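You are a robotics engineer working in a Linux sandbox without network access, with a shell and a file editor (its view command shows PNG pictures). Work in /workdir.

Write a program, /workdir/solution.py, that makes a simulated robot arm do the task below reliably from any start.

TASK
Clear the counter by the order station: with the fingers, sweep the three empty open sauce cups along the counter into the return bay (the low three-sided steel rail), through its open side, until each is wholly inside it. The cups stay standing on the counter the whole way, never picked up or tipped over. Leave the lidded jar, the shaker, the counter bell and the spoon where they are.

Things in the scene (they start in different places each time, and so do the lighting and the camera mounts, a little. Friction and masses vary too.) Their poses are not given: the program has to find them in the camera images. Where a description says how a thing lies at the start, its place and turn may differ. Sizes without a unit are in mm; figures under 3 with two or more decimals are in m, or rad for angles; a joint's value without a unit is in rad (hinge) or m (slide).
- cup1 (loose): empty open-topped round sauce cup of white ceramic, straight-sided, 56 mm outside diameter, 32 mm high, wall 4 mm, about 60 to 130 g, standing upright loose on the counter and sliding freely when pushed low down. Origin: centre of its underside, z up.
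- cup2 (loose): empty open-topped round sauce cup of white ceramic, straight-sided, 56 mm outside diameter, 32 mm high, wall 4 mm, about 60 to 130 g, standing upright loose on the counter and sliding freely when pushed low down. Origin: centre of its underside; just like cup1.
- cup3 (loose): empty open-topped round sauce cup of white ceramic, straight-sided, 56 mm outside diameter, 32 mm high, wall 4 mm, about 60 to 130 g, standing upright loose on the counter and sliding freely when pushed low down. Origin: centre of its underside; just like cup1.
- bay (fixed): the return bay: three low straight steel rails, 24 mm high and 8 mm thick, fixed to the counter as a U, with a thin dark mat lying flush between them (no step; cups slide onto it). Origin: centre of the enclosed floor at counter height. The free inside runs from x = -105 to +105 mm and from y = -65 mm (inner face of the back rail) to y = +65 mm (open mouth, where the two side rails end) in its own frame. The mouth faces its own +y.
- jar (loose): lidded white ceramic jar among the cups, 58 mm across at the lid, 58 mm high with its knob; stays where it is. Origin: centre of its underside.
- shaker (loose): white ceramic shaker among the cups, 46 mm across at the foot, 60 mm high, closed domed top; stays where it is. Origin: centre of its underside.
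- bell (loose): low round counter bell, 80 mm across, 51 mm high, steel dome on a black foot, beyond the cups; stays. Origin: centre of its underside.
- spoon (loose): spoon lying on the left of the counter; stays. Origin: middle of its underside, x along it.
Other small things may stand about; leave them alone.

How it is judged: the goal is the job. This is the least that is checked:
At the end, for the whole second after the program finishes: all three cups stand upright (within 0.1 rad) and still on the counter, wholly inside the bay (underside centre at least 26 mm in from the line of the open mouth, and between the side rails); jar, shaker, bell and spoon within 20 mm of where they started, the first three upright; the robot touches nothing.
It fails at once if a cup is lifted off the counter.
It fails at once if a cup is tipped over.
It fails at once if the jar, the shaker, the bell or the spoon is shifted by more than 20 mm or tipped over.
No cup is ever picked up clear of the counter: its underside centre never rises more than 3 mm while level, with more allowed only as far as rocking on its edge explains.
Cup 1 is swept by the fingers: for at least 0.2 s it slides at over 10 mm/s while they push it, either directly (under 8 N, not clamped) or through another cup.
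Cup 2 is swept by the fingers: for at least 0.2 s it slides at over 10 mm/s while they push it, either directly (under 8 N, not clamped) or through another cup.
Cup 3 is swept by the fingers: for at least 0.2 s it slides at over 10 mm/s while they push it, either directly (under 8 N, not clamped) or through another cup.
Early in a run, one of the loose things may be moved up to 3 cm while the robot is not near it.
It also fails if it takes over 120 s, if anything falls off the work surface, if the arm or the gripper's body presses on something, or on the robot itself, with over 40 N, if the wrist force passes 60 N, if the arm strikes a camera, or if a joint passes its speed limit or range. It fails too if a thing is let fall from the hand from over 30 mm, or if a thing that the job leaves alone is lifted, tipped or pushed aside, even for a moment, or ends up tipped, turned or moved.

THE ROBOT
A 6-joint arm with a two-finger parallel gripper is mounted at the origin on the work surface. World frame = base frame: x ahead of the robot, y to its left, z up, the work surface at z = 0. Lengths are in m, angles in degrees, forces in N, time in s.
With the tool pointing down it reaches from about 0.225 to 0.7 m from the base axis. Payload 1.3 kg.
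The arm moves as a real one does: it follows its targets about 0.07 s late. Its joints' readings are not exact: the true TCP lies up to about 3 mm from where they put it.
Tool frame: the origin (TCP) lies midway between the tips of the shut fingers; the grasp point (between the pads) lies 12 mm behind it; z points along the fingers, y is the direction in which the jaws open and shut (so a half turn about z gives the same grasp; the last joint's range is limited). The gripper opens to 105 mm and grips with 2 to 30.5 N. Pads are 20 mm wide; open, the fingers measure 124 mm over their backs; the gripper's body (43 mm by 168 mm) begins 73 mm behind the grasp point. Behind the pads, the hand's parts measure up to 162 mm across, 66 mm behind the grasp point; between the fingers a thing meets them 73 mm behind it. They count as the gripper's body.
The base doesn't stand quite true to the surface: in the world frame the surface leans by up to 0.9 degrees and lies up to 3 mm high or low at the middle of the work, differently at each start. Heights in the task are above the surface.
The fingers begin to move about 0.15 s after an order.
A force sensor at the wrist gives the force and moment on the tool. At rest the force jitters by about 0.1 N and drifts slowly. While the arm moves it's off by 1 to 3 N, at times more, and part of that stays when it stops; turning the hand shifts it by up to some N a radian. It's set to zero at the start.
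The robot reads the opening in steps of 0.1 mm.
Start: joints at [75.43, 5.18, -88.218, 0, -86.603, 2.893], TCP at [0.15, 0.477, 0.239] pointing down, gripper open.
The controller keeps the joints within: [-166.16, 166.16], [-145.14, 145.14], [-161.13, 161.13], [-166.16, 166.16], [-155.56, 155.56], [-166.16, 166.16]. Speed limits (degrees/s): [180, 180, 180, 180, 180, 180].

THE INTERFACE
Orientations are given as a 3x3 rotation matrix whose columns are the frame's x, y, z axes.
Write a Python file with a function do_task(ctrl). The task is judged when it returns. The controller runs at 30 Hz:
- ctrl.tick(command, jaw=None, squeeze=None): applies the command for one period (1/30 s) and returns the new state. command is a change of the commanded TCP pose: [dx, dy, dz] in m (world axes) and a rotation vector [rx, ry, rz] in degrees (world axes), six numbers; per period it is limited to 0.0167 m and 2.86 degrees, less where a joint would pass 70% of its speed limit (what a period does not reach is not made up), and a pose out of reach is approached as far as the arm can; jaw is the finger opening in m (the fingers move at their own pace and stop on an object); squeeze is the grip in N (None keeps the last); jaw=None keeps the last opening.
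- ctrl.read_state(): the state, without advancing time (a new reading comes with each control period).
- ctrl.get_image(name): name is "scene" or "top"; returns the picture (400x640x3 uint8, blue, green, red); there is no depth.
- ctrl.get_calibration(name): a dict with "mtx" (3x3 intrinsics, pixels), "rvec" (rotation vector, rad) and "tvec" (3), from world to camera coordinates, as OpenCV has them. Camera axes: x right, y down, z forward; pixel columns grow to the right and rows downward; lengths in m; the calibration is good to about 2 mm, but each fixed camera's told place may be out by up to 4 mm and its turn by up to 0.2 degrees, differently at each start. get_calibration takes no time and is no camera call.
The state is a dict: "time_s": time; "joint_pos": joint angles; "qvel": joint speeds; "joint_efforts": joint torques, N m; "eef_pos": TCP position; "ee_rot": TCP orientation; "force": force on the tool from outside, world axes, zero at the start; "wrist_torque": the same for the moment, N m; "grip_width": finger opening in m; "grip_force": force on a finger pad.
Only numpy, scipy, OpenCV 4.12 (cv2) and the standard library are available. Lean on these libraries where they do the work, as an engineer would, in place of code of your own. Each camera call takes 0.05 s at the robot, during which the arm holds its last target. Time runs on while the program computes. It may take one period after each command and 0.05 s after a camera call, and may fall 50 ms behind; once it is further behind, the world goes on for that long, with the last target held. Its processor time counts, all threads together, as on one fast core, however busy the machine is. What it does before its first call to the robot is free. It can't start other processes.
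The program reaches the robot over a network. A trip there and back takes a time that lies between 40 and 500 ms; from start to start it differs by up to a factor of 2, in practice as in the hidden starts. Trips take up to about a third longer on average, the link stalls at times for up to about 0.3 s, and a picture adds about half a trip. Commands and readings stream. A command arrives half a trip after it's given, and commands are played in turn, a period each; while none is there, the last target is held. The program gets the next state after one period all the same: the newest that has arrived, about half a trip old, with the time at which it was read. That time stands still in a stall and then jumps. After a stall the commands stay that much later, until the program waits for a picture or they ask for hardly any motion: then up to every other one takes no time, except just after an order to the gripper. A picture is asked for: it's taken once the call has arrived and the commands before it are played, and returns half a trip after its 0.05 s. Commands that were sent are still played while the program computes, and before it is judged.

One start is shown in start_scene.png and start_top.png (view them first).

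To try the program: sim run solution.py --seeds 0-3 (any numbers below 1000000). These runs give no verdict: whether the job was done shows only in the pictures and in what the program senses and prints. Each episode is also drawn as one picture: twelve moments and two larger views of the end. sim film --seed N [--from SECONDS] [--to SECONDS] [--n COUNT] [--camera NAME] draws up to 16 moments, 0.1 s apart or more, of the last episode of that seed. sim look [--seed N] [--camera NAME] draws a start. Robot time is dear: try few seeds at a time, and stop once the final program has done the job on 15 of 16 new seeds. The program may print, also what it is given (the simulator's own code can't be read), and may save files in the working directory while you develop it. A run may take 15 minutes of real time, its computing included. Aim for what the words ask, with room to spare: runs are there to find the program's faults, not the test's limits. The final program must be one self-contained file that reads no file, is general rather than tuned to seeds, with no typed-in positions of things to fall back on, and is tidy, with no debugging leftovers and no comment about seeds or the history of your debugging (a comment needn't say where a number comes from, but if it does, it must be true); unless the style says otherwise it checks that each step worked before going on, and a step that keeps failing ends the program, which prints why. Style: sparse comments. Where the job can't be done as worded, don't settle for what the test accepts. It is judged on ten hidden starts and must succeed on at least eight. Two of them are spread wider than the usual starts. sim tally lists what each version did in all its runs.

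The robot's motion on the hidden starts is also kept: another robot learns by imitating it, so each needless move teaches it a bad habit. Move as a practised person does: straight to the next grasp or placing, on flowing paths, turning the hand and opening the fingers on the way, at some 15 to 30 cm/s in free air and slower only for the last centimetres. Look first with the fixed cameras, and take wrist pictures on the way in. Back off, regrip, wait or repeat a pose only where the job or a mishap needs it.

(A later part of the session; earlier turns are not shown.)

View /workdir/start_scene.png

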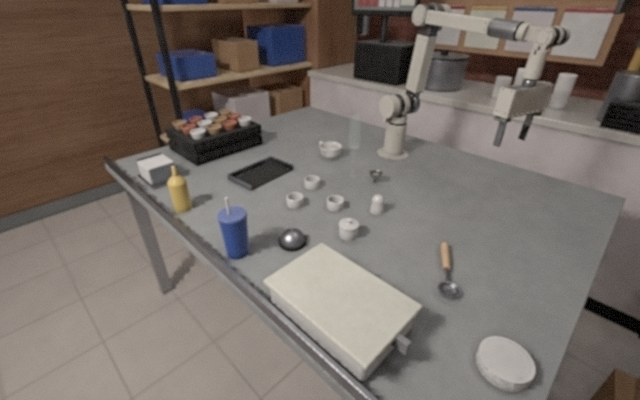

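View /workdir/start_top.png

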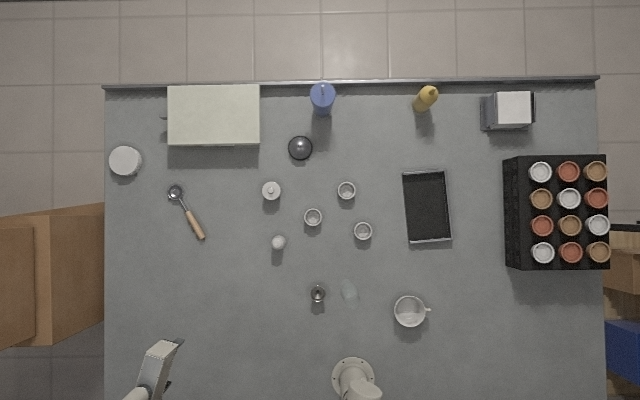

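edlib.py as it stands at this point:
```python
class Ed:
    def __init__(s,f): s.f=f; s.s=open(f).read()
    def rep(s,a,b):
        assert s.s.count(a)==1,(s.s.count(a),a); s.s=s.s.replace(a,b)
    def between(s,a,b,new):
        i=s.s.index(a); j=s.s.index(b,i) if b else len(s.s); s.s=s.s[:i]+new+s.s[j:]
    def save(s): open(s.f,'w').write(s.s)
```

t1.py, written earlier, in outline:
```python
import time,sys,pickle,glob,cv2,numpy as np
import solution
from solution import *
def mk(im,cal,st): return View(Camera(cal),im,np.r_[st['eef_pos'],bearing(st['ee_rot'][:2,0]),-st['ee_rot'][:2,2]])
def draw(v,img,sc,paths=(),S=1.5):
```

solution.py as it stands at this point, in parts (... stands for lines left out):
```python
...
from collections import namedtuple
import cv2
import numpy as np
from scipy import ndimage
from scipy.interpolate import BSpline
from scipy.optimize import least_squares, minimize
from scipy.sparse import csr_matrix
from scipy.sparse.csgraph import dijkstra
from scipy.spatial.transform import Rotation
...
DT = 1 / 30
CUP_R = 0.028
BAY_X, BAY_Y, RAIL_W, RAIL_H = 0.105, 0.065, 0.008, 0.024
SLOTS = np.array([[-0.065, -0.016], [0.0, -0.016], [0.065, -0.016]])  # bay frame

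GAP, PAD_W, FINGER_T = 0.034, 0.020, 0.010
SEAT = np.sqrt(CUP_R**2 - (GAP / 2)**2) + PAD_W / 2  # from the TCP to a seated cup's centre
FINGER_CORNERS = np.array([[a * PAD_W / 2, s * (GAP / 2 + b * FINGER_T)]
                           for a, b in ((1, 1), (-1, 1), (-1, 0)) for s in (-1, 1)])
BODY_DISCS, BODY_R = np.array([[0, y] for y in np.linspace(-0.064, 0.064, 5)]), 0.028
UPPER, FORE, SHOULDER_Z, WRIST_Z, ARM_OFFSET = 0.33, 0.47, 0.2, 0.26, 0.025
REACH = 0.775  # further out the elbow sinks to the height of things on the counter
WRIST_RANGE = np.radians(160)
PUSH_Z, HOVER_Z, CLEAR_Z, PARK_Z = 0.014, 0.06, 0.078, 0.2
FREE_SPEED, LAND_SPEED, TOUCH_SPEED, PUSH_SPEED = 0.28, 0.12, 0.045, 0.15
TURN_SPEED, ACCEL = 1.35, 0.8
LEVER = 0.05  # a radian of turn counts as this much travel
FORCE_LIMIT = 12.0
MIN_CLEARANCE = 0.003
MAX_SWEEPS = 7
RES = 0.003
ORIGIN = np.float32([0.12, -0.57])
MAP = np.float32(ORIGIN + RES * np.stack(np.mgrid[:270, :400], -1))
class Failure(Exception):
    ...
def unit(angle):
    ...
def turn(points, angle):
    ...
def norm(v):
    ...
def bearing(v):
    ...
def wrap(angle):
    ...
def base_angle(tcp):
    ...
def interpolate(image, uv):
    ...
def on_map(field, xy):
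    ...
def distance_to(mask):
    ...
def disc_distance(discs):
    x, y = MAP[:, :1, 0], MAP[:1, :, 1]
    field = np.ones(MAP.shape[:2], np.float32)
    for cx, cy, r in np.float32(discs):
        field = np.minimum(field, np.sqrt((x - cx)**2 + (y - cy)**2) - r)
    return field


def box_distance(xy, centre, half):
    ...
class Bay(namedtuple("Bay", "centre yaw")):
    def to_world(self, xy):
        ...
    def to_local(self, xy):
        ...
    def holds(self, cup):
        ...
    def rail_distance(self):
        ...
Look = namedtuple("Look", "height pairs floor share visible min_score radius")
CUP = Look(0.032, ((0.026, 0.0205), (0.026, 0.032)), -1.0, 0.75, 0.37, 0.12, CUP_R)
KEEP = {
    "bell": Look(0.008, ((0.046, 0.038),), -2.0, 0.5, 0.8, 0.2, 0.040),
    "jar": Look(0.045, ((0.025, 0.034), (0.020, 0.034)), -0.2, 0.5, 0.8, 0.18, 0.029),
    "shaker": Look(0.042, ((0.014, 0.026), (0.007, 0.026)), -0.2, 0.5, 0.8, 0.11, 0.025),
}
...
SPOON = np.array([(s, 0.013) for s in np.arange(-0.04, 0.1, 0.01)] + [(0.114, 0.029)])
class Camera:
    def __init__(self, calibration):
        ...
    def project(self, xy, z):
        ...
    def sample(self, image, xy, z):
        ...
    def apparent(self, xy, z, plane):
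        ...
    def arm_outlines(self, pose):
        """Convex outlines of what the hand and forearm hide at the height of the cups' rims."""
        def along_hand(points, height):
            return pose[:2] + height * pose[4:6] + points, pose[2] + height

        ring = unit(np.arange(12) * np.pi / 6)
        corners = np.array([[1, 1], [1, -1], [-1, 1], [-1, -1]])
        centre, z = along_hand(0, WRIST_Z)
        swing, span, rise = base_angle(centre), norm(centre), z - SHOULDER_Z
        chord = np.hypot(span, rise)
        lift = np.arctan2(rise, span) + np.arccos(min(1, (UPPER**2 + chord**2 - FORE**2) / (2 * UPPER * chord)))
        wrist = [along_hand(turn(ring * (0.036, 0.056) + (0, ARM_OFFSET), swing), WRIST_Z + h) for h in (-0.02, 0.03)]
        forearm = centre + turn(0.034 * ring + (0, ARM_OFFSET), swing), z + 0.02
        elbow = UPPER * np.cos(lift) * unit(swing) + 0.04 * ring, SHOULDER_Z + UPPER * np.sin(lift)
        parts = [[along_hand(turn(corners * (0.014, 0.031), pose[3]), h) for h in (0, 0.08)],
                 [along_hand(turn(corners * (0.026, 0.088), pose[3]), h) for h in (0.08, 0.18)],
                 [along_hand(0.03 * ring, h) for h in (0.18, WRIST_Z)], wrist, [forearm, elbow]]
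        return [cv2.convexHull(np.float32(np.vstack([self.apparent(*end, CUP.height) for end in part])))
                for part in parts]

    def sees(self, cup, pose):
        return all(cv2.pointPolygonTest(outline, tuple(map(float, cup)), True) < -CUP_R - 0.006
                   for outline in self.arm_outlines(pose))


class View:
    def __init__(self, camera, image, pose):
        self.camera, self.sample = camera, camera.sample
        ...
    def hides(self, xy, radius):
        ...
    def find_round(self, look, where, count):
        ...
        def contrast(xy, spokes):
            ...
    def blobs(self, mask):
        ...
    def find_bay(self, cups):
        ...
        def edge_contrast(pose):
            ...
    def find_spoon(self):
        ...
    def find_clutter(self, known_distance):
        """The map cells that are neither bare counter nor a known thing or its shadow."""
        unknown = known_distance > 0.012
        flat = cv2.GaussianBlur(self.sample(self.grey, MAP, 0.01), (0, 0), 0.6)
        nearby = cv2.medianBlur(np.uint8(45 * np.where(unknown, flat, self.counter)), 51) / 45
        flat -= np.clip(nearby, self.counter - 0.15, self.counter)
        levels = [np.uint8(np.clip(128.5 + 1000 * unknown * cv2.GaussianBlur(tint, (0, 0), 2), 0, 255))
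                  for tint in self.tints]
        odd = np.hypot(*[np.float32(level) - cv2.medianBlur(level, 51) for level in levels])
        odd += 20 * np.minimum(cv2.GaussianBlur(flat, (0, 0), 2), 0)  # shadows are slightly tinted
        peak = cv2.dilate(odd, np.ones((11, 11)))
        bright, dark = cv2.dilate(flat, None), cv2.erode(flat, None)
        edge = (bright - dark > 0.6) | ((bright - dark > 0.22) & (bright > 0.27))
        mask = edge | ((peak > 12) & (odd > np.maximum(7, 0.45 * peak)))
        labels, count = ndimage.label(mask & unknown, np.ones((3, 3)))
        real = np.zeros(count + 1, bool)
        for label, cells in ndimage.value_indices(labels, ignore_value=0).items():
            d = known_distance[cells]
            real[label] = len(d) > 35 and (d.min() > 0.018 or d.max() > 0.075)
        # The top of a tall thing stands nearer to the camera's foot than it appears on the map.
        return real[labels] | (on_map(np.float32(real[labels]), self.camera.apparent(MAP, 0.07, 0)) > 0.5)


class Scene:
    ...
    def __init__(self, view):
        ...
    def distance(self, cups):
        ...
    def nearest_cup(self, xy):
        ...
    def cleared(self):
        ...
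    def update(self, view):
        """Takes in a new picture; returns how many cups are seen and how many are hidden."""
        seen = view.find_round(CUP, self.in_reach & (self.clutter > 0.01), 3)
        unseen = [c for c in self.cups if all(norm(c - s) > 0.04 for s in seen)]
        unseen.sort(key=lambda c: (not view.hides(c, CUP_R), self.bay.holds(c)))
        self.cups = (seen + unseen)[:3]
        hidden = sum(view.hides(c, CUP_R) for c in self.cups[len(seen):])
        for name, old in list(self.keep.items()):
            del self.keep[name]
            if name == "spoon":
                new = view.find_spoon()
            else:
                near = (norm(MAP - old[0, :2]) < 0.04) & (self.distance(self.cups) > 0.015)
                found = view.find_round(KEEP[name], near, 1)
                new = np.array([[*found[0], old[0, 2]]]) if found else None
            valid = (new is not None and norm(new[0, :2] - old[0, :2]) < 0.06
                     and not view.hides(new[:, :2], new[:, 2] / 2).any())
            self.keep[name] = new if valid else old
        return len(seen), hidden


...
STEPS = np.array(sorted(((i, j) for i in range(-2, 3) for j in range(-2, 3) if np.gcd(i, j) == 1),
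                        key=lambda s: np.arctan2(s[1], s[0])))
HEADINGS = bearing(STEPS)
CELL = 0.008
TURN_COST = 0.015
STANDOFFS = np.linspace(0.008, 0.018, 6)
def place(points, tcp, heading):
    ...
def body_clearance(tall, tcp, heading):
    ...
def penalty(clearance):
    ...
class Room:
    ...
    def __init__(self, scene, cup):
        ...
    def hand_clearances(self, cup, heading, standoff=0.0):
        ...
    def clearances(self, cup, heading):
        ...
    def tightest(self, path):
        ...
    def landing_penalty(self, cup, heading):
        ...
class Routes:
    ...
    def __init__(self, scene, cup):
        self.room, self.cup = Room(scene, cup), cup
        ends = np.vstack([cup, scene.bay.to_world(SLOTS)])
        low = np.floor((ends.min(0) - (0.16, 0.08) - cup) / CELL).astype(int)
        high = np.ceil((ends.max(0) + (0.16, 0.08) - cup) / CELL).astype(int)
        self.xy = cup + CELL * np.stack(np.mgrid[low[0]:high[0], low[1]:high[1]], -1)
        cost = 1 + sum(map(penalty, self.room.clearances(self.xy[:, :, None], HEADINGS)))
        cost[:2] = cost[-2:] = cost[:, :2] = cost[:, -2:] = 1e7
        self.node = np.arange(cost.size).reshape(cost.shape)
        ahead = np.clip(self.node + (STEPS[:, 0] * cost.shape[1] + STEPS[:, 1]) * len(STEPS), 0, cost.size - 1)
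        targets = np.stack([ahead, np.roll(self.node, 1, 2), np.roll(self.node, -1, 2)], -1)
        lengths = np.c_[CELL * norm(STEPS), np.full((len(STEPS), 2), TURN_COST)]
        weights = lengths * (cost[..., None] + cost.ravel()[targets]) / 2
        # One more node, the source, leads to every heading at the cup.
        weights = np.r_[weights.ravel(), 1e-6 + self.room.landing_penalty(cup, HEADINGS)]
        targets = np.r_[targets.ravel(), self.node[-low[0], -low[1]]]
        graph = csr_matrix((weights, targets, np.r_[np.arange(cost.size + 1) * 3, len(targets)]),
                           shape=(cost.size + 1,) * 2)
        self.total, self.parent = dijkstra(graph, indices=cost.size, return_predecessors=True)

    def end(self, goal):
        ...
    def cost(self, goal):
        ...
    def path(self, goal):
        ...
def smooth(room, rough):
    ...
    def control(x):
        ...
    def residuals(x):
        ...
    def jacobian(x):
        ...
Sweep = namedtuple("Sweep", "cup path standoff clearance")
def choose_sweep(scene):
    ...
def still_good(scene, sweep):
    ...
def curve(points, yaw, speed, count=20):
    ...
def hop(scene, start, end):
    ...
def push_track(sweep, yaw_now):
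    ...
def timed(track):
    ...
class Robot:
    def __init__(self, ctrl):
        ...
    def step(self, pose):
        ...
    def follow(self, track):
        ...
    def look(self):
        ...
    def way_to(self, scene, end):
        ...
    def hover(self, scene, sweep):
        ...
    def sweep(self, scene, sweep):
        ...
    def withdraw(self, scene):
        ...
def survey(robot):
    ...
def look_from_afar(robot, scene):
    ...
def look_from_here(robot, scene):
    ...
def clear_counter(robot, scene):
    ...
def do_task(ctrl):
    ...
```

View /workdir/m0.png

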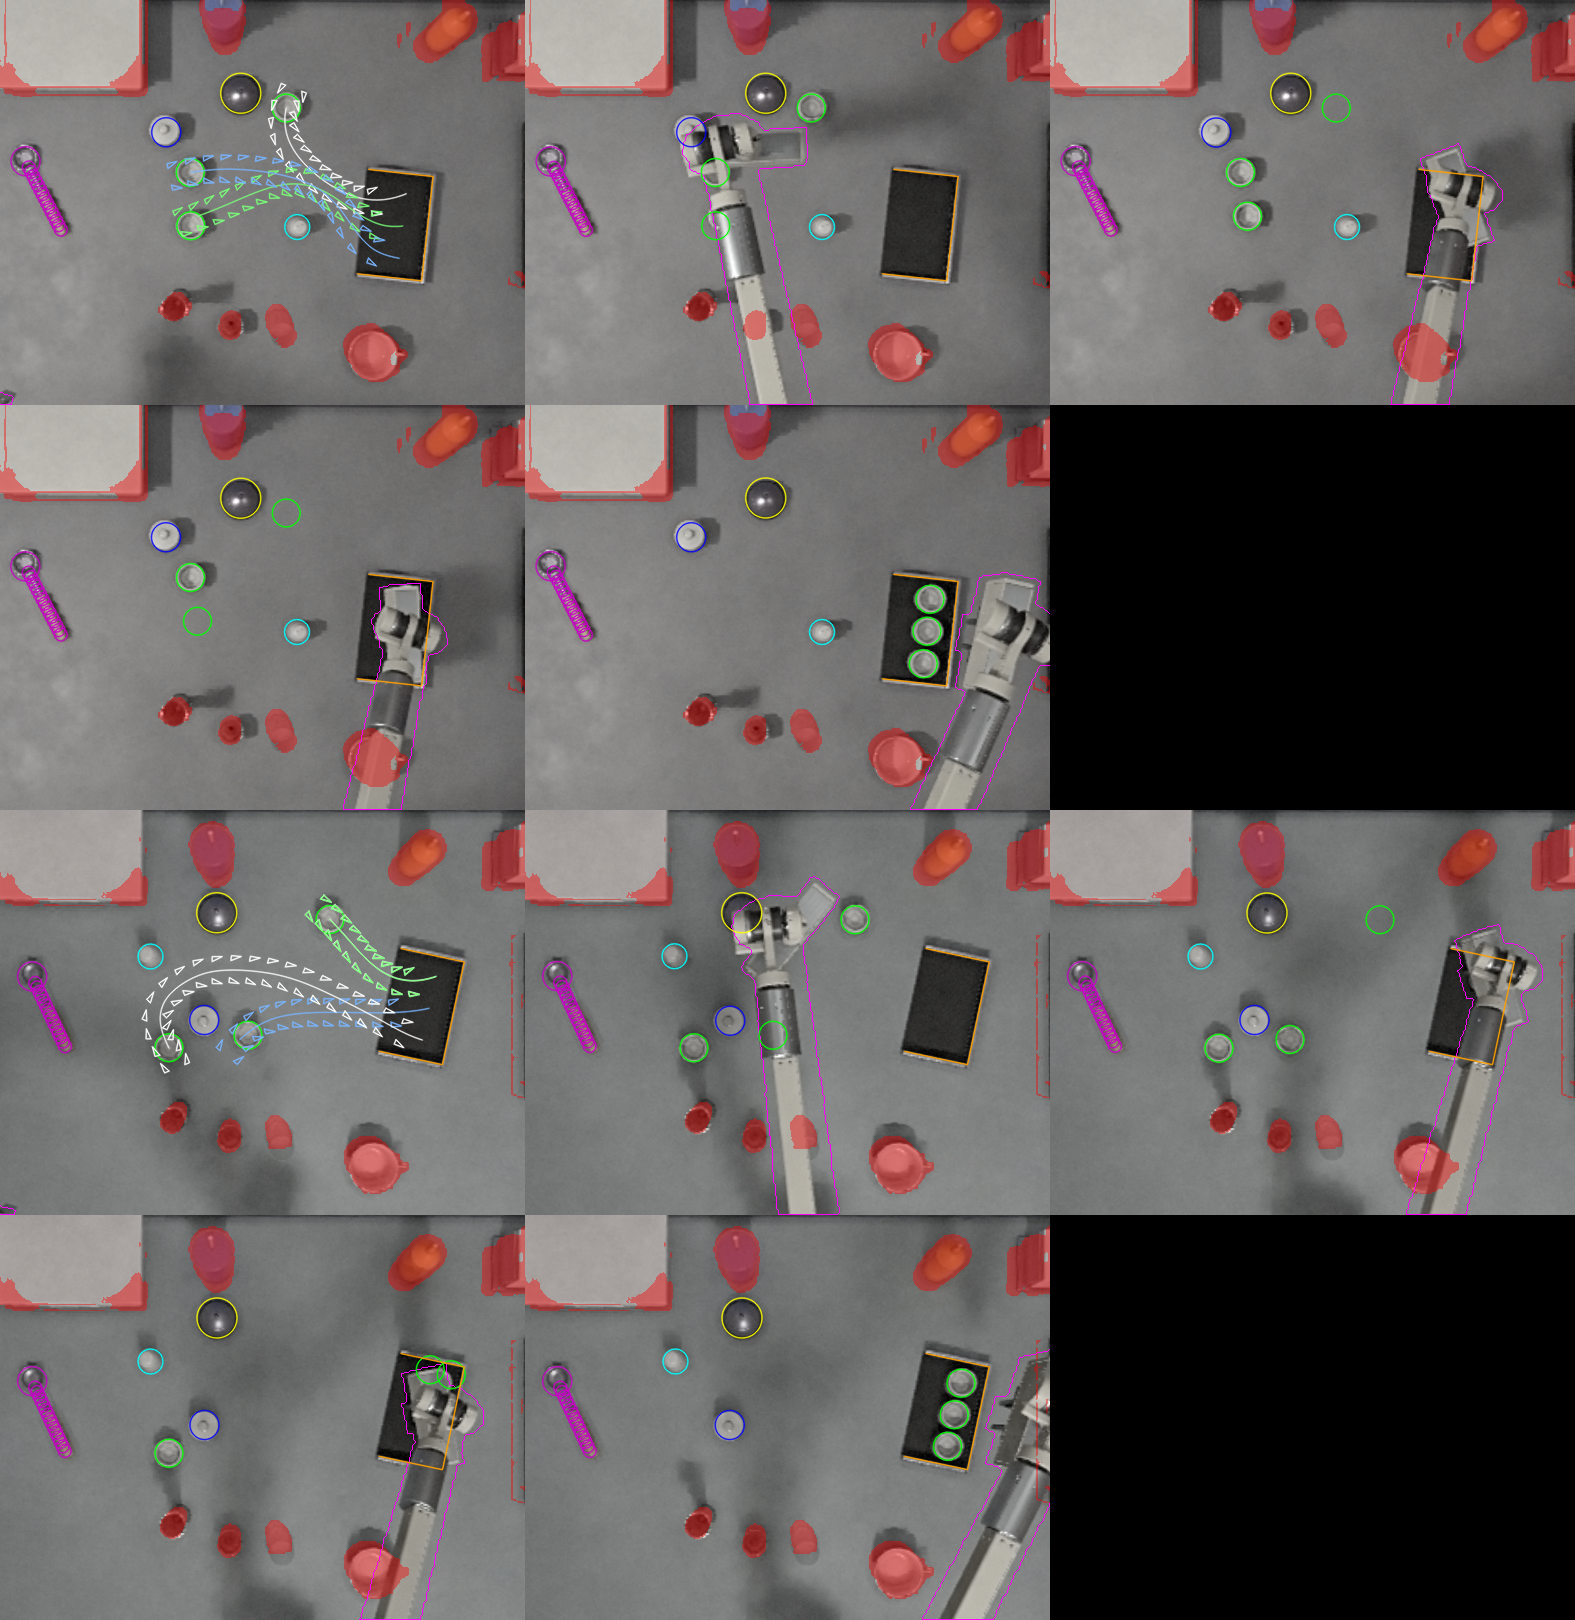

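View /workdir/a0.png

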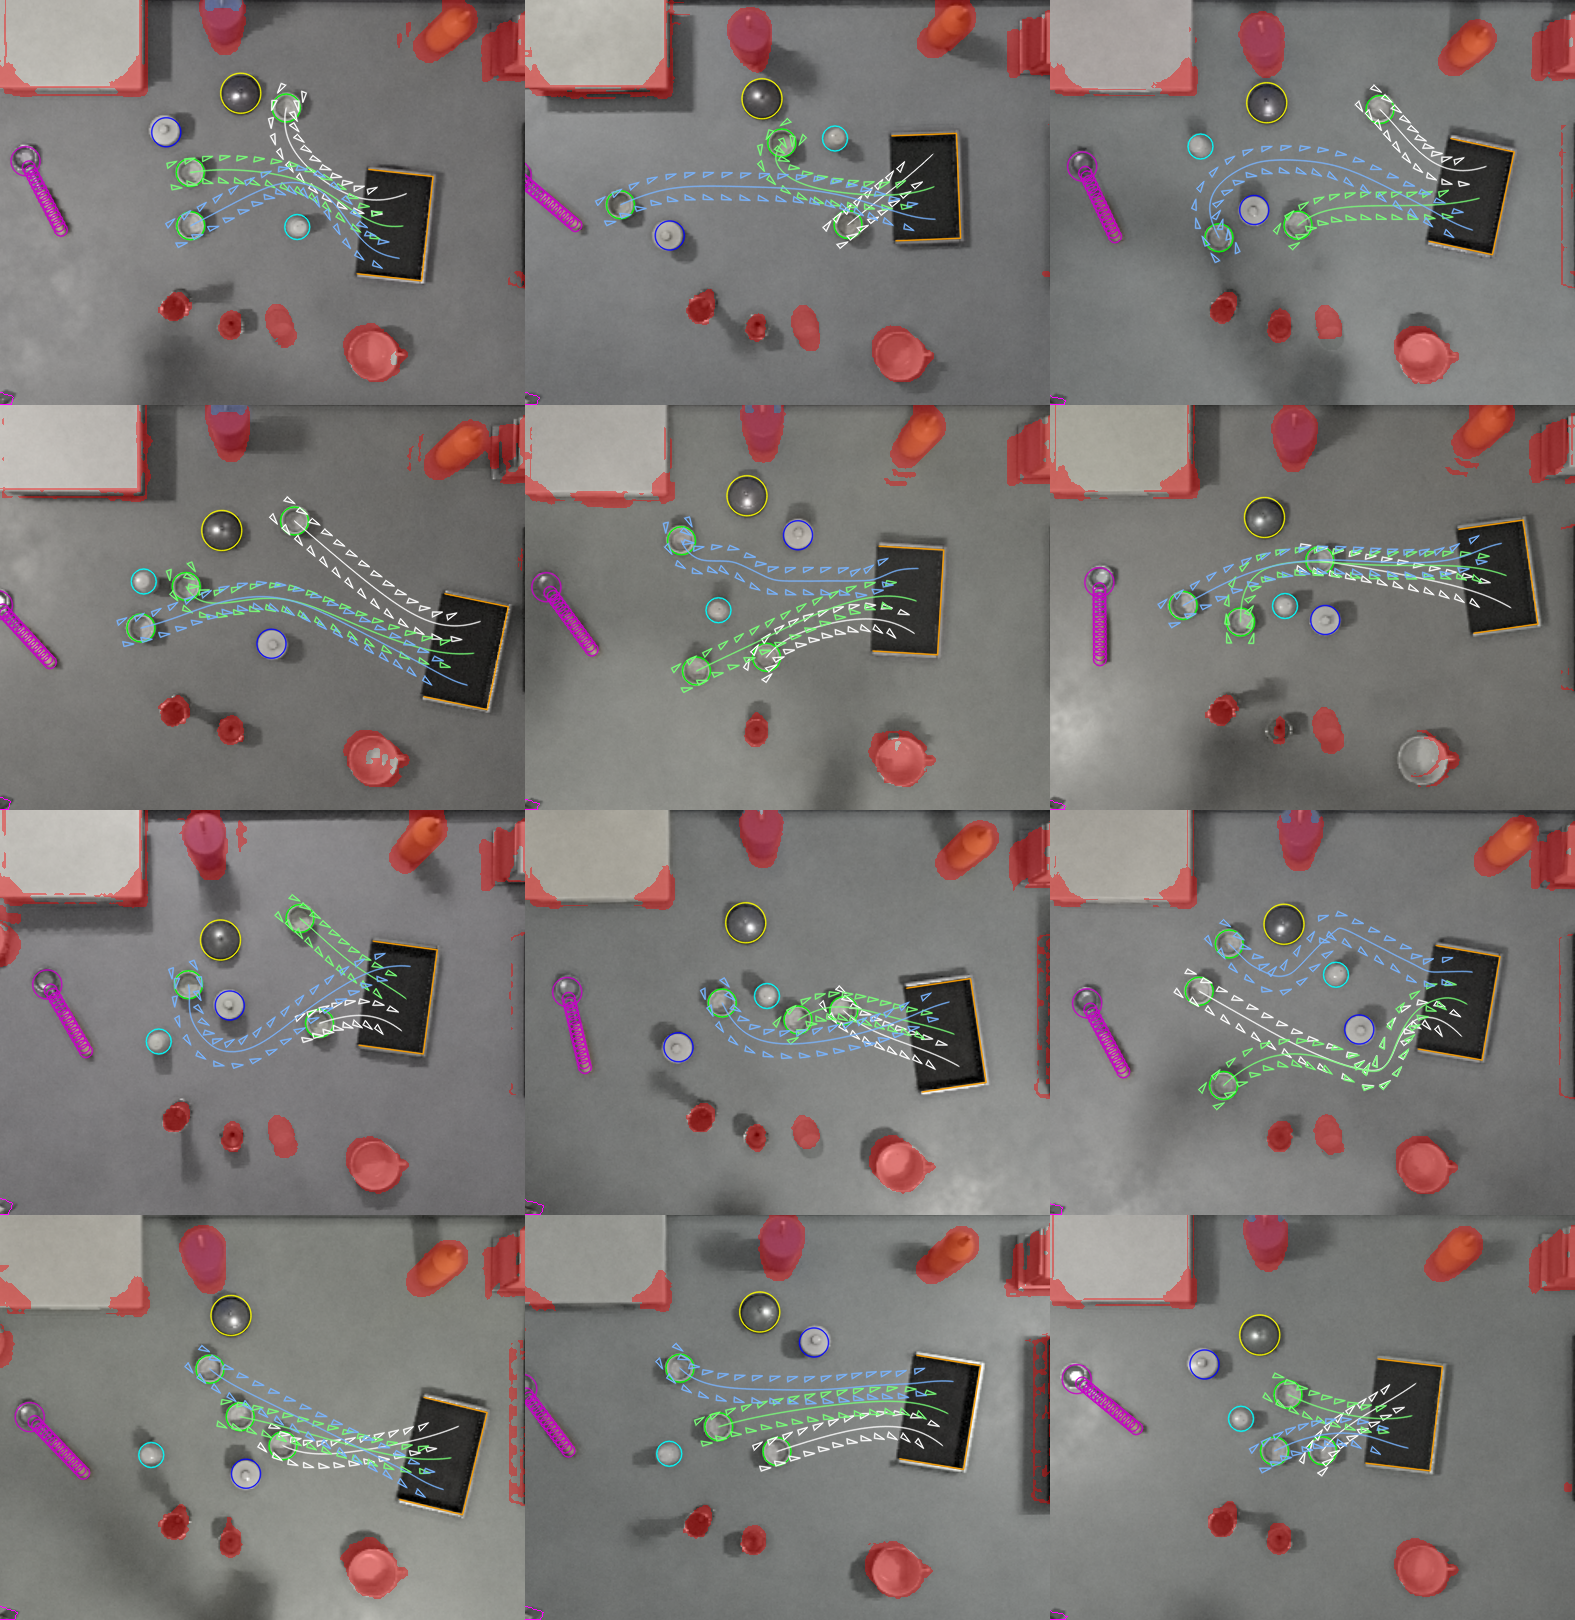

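```bash
cd /workdir; python3 - <<'E'
from edlib import Ed
e=Ed('solution.py')
e.rep('''        seen = view.find_round(CUP, self.in_reach & (self.clutter > 0.01), 3)
''','''        # A partly hidden ring is believed only close to where a waiting cup last stood.
        expected = disc_distance([(*c, 0.034) for c in self.cups if not self.bay.holds(c)]) < 0
        room = np.minimum.reduce([self.rails, self.clutter + 0.01, self.distance([])]) > 0.02
        seen = view.find_round(CUP, self.in_reach & room & (expected | (view.arm_distance > 0.025)), 3)
''')
e.rep("mask = edge | (","mask = edge | (flat < -0.7) | (")
e.rep("    for cx, cy, r in np.float32(discs):","    for cx, cy, r in np.float32(discs).reshape(-1, 3):") if 0 else None
e.save()
E
cat > t4.py <<'E'
from t1 import *
import copy
rng=np.random.default_rng(0); errs=[]; n=0; lost=0; hid=0; leans=[]
for d in D:
    cam=Camera(d['top_cal']); sc0=Scene(mk(d['top'][0],d['top_cal'],d['state']))
    for k in range(6):
        sc=copy.deepcopy(sc0); i=k%3; true=sc.cups[i].copy(); h=rng.uniform(-2.6,-.5)
        old=true+unit(rng.uniform(0,7))*rng.uniform(.015,.03); sc.cups[i]=old
        up=np.r_[old-(SEAT+.018)*unit(h),HOVER_Z,h]
        L=[s*unit(k*np.pi/6) for s in np.arange(0,.41,.05) for k in range(12 if s else 1)]
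        p=next((np.r_[up,l] for l in L if cam.sees(old,np.r_[up,l])),None)
        if p is None: print('no lean',old,h); continue
        leans.append(norm(p[4:]))
        r=sc.update(View(cam,d['top'][0],p)); n+=1
        e=[min(norm(c-t) for c in sc.cups) for t in sc0.cups]; ek=max(norm(sc.keep[k][-1,:2]-sc0.keep[k][-1,:2]) for k in sc.keep)
        if sum(r)<3: lost+=1
        elif max(e)>.003 or ek>.003: print(np.round(e,4),i,round(ek,4),r)
print(n,lost,np.degrees(np.percentile(leans,[10,50,90,100])))
E
cat > t5.py <<'E'
from t1 import *
import copy
rng=np.random.default_rng(int(sys.argv[1])); S=[]
for d in D:
    v=mk(d['top'][0],d['top_cal'],d['state']); S.append((d,v,Scene(v)))
solution.MIN_CLEARANCE=.003; ims=[]; C=[]; fails=0
class Fake:
    def get_calibration(s,n): return d['top_cal']
    def read_state(s): return d['state']
    def tick(s,c,jaw): s.c.append(c); return d['state']
for it in range(50):
    d,v,sc=S[rng.integers(len(S))]; sc=copy.deepcopy(sc)
    sc.bay=Bay(sc.bay.centre+rng.uniform(-.015,.015,2),sc.bay.yaw+rng.uniform(-.1,.1)); sc.rails=sc.bay.rail_distance()
    del sc.keep['jar'],sc.keep['shaker']; sc.cups=[]
    for name,r in (('jar',.029),('shaker',.025),(0,.028),(0,.028),(0,.028)):
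        while 1:
            p=rng.uniform([.37,-.11],[.73,.38])
            if on_map(sc.distance(sc.cups),p)>r+.018 and on_map(sc.clutter,p)>.085 and norm(p)<.73 and sc.bay.to_local(p)[1]>.065+r+.015: break
        if name: sc.keep[name]=np.array([[*p,r]])
        else: sc.cups.append(p)
    for _ in range(50):
        p=sc.cups[0]+unit(rng.uniform(0,7))*rng.uniform(.015,.03)
        if on_map(sc.distance(sc.cups[1:]),p)>.031: sc.cups[0]=p; break
    c0=list(sc.cups); f=Fake(); f.c=[]; R=Robot(f); paths=[]; cl=[]; bad=''
    try:
        for k in range(6):
            if sc.cleared(): break
            s=choose_sweep(sc); paths.append(s.path); cl.append(round(s.clearance*1e3))
            if k==0: R.hover(sc,s)
            else:
                tr=R.way_to(sc,push_track(s,R.pose[3])[0][0]); b=body_clearance(sc.clutter,tr[:,:2],tr[:,3]).min()
                if b<.005: bad+=f' hop{b:.3f}'
            sl=np.degrees(abs(wrap(bearing(np.diff(s.path,axis=0))-s.path[1:,2])).max())
            if sl>20: bad+=f' slip{sl:.0f}'
            R.sweep(sc,s)
        R.withdraw(sc)
    except Failure as e: bad+=str(e); fails+=1
    c=np.array(f.c).reshape(-1,6); C.append(min(cl+[99]))
    if len(c) and (norm(c[:,:3]).max()>.0105 or norm(c[:,3:]).max()>2.79): bad+=f' fast {norm(c[:,:3]).max():.4f} {norm(c[:,3:]).max():.2f}'
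    if bad or len(cl)!=3 or min(cl)<7:
        print(len(ims),cl,bad,len(c)/30); sc.cups=c0; ims.append(draw(v,d['top'][0]*0+70,sc,paths))
print('fails',fails,np.percentile(C,[5,25,50])); sheet(ims,'s'+sys.argv[1]+'_')
E
export OMP_NUM_THREADS=1 OPENBLAS_NUM_THREADS=1; python3 t4.py > o4 2>&1 & python3 t5.py 1 > o51 2>&1 & python3 t5.py 2 > o52 2>&1 & wait; cat o4 o51 o52
```

```text
[0. 0. 0.] 1 0.0036 (3, 0)
no lean [ 0.68371573 -0.09307347] -0.6072182826306929
no lean [ 0.72798482 -0.07231357] -0.6426746581119056
no lean [ 0.71041311 -0.01280594] -0.6524097498884243
no lean [ 0.6789532  -0.02400383] -0.8730149621595522
no lean [ 0.51808748 -0.06864787] -1.746328292828934
no lean [ 0.5501787  -0.05453148] -1.573415951649725
no lean [ 0.55888299 -0.05367773] -1.4824630057038772
no lean [ 0.5783429  -0.01666791] -1.382062620815401
no lean [ 0.58847658 -0.03438573] -1.0759088613910732
no lean [ 0.71652497 -0.0410182 ] -0.810690101828172
no lean [ 0.52193818 -0.03242073] -1.6197546083270469
no lean [ 0.62413092 -0.01256907] -0.842418153498951
no lean [ 0.71381704 -0.03934199] -0.682754377385556
[0. 0. 0.] 1 0.004 (2, np.int64(1))
no lean [ 0.69714422 -0.06598454] -0.7341712374858496
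no lean [ 0.71255066 -0.06013531] -1.18900411269685
[0. 0. 0.] 1 0.0055 (2, np.int64(1))
no lean [ 0.55442353 -0.07320411] -1.1055967843500734
140 3 [ 0.          2.86478898 11.4591559  14.32394488]
0 [16, 15, 3]  23.166666666666668
1 [16, 15, 8]  hop0.001 slip33 22.233333333333334
2 [16, 15] there is no clear way for the cup at [ 0.703 -0.088] 12.033333333333333
fails 1 [10.25 14.   14.  ]
0 [16, 15] there is no clear way for the cup at [0.607 0.322] 10.033333333333333
1 [16, 15, 6]  24.433333333333334
2 [16, 15, 14]  slip64 25.3
fails 1 [11.45 14.   14.  ]
```

```bash
cd /workdir; python3 - <<'E'
from edlib import Ed
e=Ed('solution.py')
e.rep('''< -CUP_R - 0.006
                   for outline in self.arm_outlines(pose))''','''< -CUP_R - 0.006
                   for outline in self.arm_outlines(pose)[1:])''')
e.rep('''    def sees(self, cup, pose):
''','''    def sees(self, cup, pose):
        """Whether nothing but the fingers would cover any of the cup."""
''')
e.rep('''Convex outlines of what the hand and forearm hide at the height of the cups' rims.''','''Outlines of what the fingers, hand and forearm hide at the height of the cups' rims.''')
e.rep("(not view.hides(c, CUP_R),","(not view.hides(c, 0.016),")
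e.rep("sum(view.hides(c, CUP_R) for","sum(view.hides(c, 0.016) for")
e.save()
import cv2,numpy as np
cv2.imwrite('m.png',np.vstack([cv2.imread('s1_0.png'),cv2.imread('s2_0.png')]))
E
```

View /workdir/m.png

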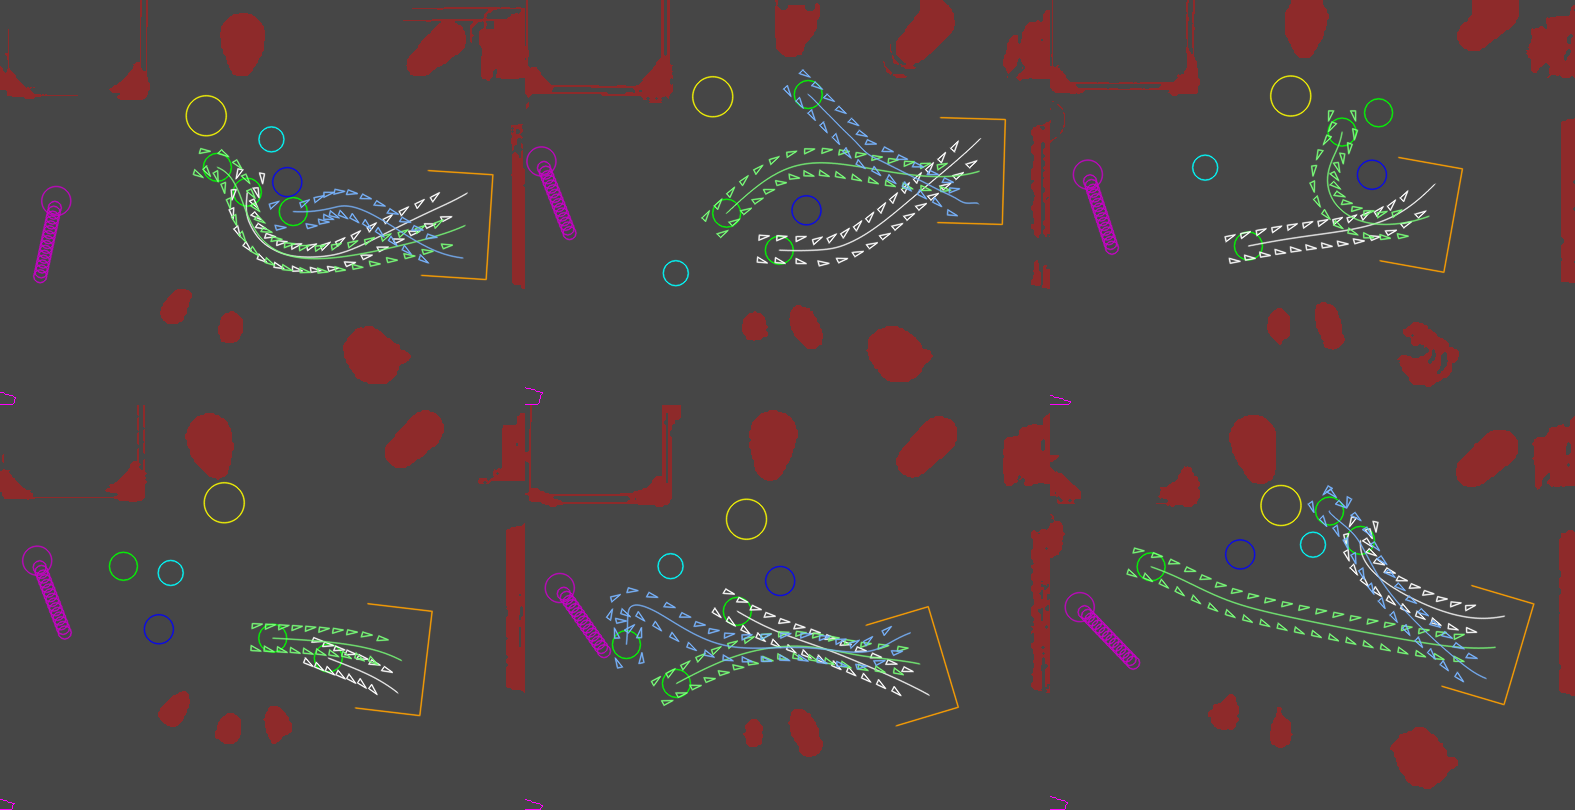

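```bash
cd /workdir; python3 - <<'E'
from edlib import Ed
e=Ed('solution.py')
e.between("        low = np.floor(","        self.xy =",'''        ends = np.vstack([ends, ends + 0.1 * unit(scene.bay.yaw + np.pi / 2)])
        low = np.floor((ends.min(0) - (0.16, 0.06) - cup) / CELL).astype(int)
        high = np.ceil((np.minimum(ends.max(0) + (0.16, 0.06), REACH + 0.02) - cup) / CELL).astype(int)
''')
e.rep("np.linspace(-0.064, 0.064, 5)]), 0.028","np.linspace(-0.064, 0.064, 5)]), 0.024")
e.save()
e=Ed('t5.py'); e.rep("sl=np.degrees(abs(wrap(bearing(np.diff(s.path,axis=0))-s.path[1:,2])).max())","dp=np.diff(s.path,axis=0); sl=1e3*(norm(dp[:,:2])*np.maximum(0,abs(wrap(bearing(dp)-s.path[1:,2]))-.4)).sum()"); e.rep("sl>20","sl>.5"); e.save()
E
export OMP_NUM_THREADS=1 OPENBLAS_NUM_THREADS=1; python3 t4.py > o4 2>&1 & python3 t5.py 1 > o51 2>&1 & python3 t5.py 2 > o52 2>&1 & wait; cat o4 o51 o52;  cat solution.py wrap.py > dev.py; sim run dev.py --seeds 2-5
```

```text
[0. 0. 0.] 1 0.0036 (3, 0)
[0.     0.     0.0007] 0 0.0056 (3, 0)
[0.0005 0.     0.    ] 0 0.004 (2, np.int64(1))
[0. 0. 0.] 2 0.0041 (3, 0)
[0. 0. 0.] 1 0.004 (2, np.int64(1))
[0. 0. 0.] 1 0.0055 (2, np.int64(1))
156 3 [ 0.          2.86478898 14.32394488 22.91831181]
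0 [16, 15, 3]  23.133333333333333
1 [16, 15, 12]  hop0.005 21.5
fails 0 [12.45 14.   14.  ]
0 [16, 15, 5]  19.933333333333334
1 [16, 15, 6]  24.266666666666666
fails 0 [10.45 14.   14.  ]
seed 2: ran (33.55 s, 0.58 s of it while the program computed)
  peaks (forces smoothed over 0.04 s; joint_speed as a share of its limit): {'wrist_N': 1.94, 'joint_speed': 0.48}
  printed:
      plan 0.49s [ 0.697 -0.02 ] -> [ 65. -16.] cl [16, 30, 48, 56] 4
      look t=4.4 [3, 0] moved [ 1  0 28  1  0  0  1] lean 8 bay []
      look t=9.1 [2, 1] moved [0 1 0 4 2 4 0] lean 0 bay [[65, -16]]
      plan 0.50s [0.483 0.287] -> [ -0. -16.] cl [15, 31, 50, 99] 4
      look t=18.9 [1, 2] moved [0 0 0 0 0 1 0] lean 0 bay [[65, -16], [0, -16]]
      plan 0.43s [0.575 0.223] -> [-65. -16.] cl [4, 11, 53, 99] 4
      look t=32.1 [3, 0] moved [4 4 4 2 0 1 1] lean 0 bay [[65, -12], [-65, -12], [0, -12]]
    All three cups are in the bay.
       r_1799217882014.pkl
seed 3: ran (26.72 s, 0.52 s of it while the program computed)
  peaks (forces smoothed over 0.04 s; joint_speed as a share of its limit): {'wrist_N': 1.0, 'joint_speed': 0.48}
  printed:
      plan 0.31s [ 0.48  -0.077] -> [ 65. -16.] cl [15, 38, 99, 99] 4
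      look t=4.0 [3, 0] moved [0 0 0 0 0 1 1] lean 11 bay []
      look t=7.0 [2, 1] moved [0 0 0 0 0 1 1] lean 0 bay [[65, -16]]
      plan 0.38s [0.643 0.056] -> [  0. -16.] cl [14, 18, 51, 99] 4
      look t=14.9 [1, 2] moved [0 0 0 1 0 1 0] lean 0 bay [[65, -16], [0, -16]]
      plan 0.22s [0.519 0.378] -> [-65. -16.] cl [13, 18, 85, 99] 4
      look t=25.3 [3, 0] moved [2 1 3 1 0 1 1] lean 0 bay [[0, -17], [-65, -17], [65, -18]]
    All three cups are in the bay.
       r_1799217874473.pkl
seed 4: ran (30.27 s, 0.49 s of it while the program computed)
  peaks (forces smoothed over 0.04 s; joint_speed as a share of its limit): {'wrist_N': 1.03, 'joint_speed': 0.44}
  printed:
      plan 0.32s [ 0.71  -0.091] -> [ 65. -16.] cl [16, 30, 54, 39] 4
      look t=4.5 [2, 0] moved [1 0 0 1 0 2 1] lean 11 bay []
      look t=6.9 [3, 0] moved [ 1 18  1  2  1  2  1] lean 0 bay []
      look t=11.8 [2, 1] moved [0 0 0 1 0 1 0] lean 0 bay [[65, -16]]
      plan 0.23s [0.47  0.089] -> [  0. -16.] cl [15, 21, 68, 99] 4
      look t=18.4 [1, 2] moved [0 0 0 1 0 1 0] lean 0 bay [[65, -16], [0, -16]]
      plan 0.26s [0.453 0.231] -> [-65. -16.] cl [14, 18, 46, 99] 4
      look t=28.8 [3, 0] moved [4 2 3 1 1 2 0] lean 0 bay [[61, -17], [-67, -16], [-3, -16]]
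    All three cups are in the bay.
       r_1799217878798.pkl
seed 5: ran (25.78 s, 0.44 s of it while the program computed)
  peaks (forces smoothed over 0.04 s; joint_speed as a share of its limit): {'wrist_N': 1.64, 'joint_speed': 0.43}
  printed:
      plan 0.39s [ 0.713 -0.003] -> [ 65. -16.] cl [16, 24, 56, 31] 4
      look t=4.5 [3, 0] moved [24  1  0  0  0  1  0] lean 14 bay []
      look t=8.6 [2, 1] moved [1 0 0 1 0 2 1] lean 0 bay [[65, -16]]
      plan 0.26s [0.497 0.174] -> [ -0. -16.] cl [15, 27, 60, 99] 4
      look t=15.7 [1, 2] moved [0 0 0 1 0 0 0] lean 0 bay [[65, -16], [0, -16]]
      plan 0.18s [0.584 0.188] -> [-65. -16.] cl [13, 19, 50, 99] 4
      look t=24.3 [3, 0] moved [3 3 3 1 0 0 0] lean 0 bay [[64, -14], [-66, -13], [-1, -14]]
    All three cups are in the bay.
       r_1799217869314.pkl
seed 2 drawn, picture: /workdir/pics/film_46_2.png
seed 3 drawn, picture: /workdir/pics/film_46_3.png
seed 4 drawn, picture: /workdir/pics/film_46_4.png
seed 5 drawn, picture: /workdir/pics/film_46_5.png
4 run
```

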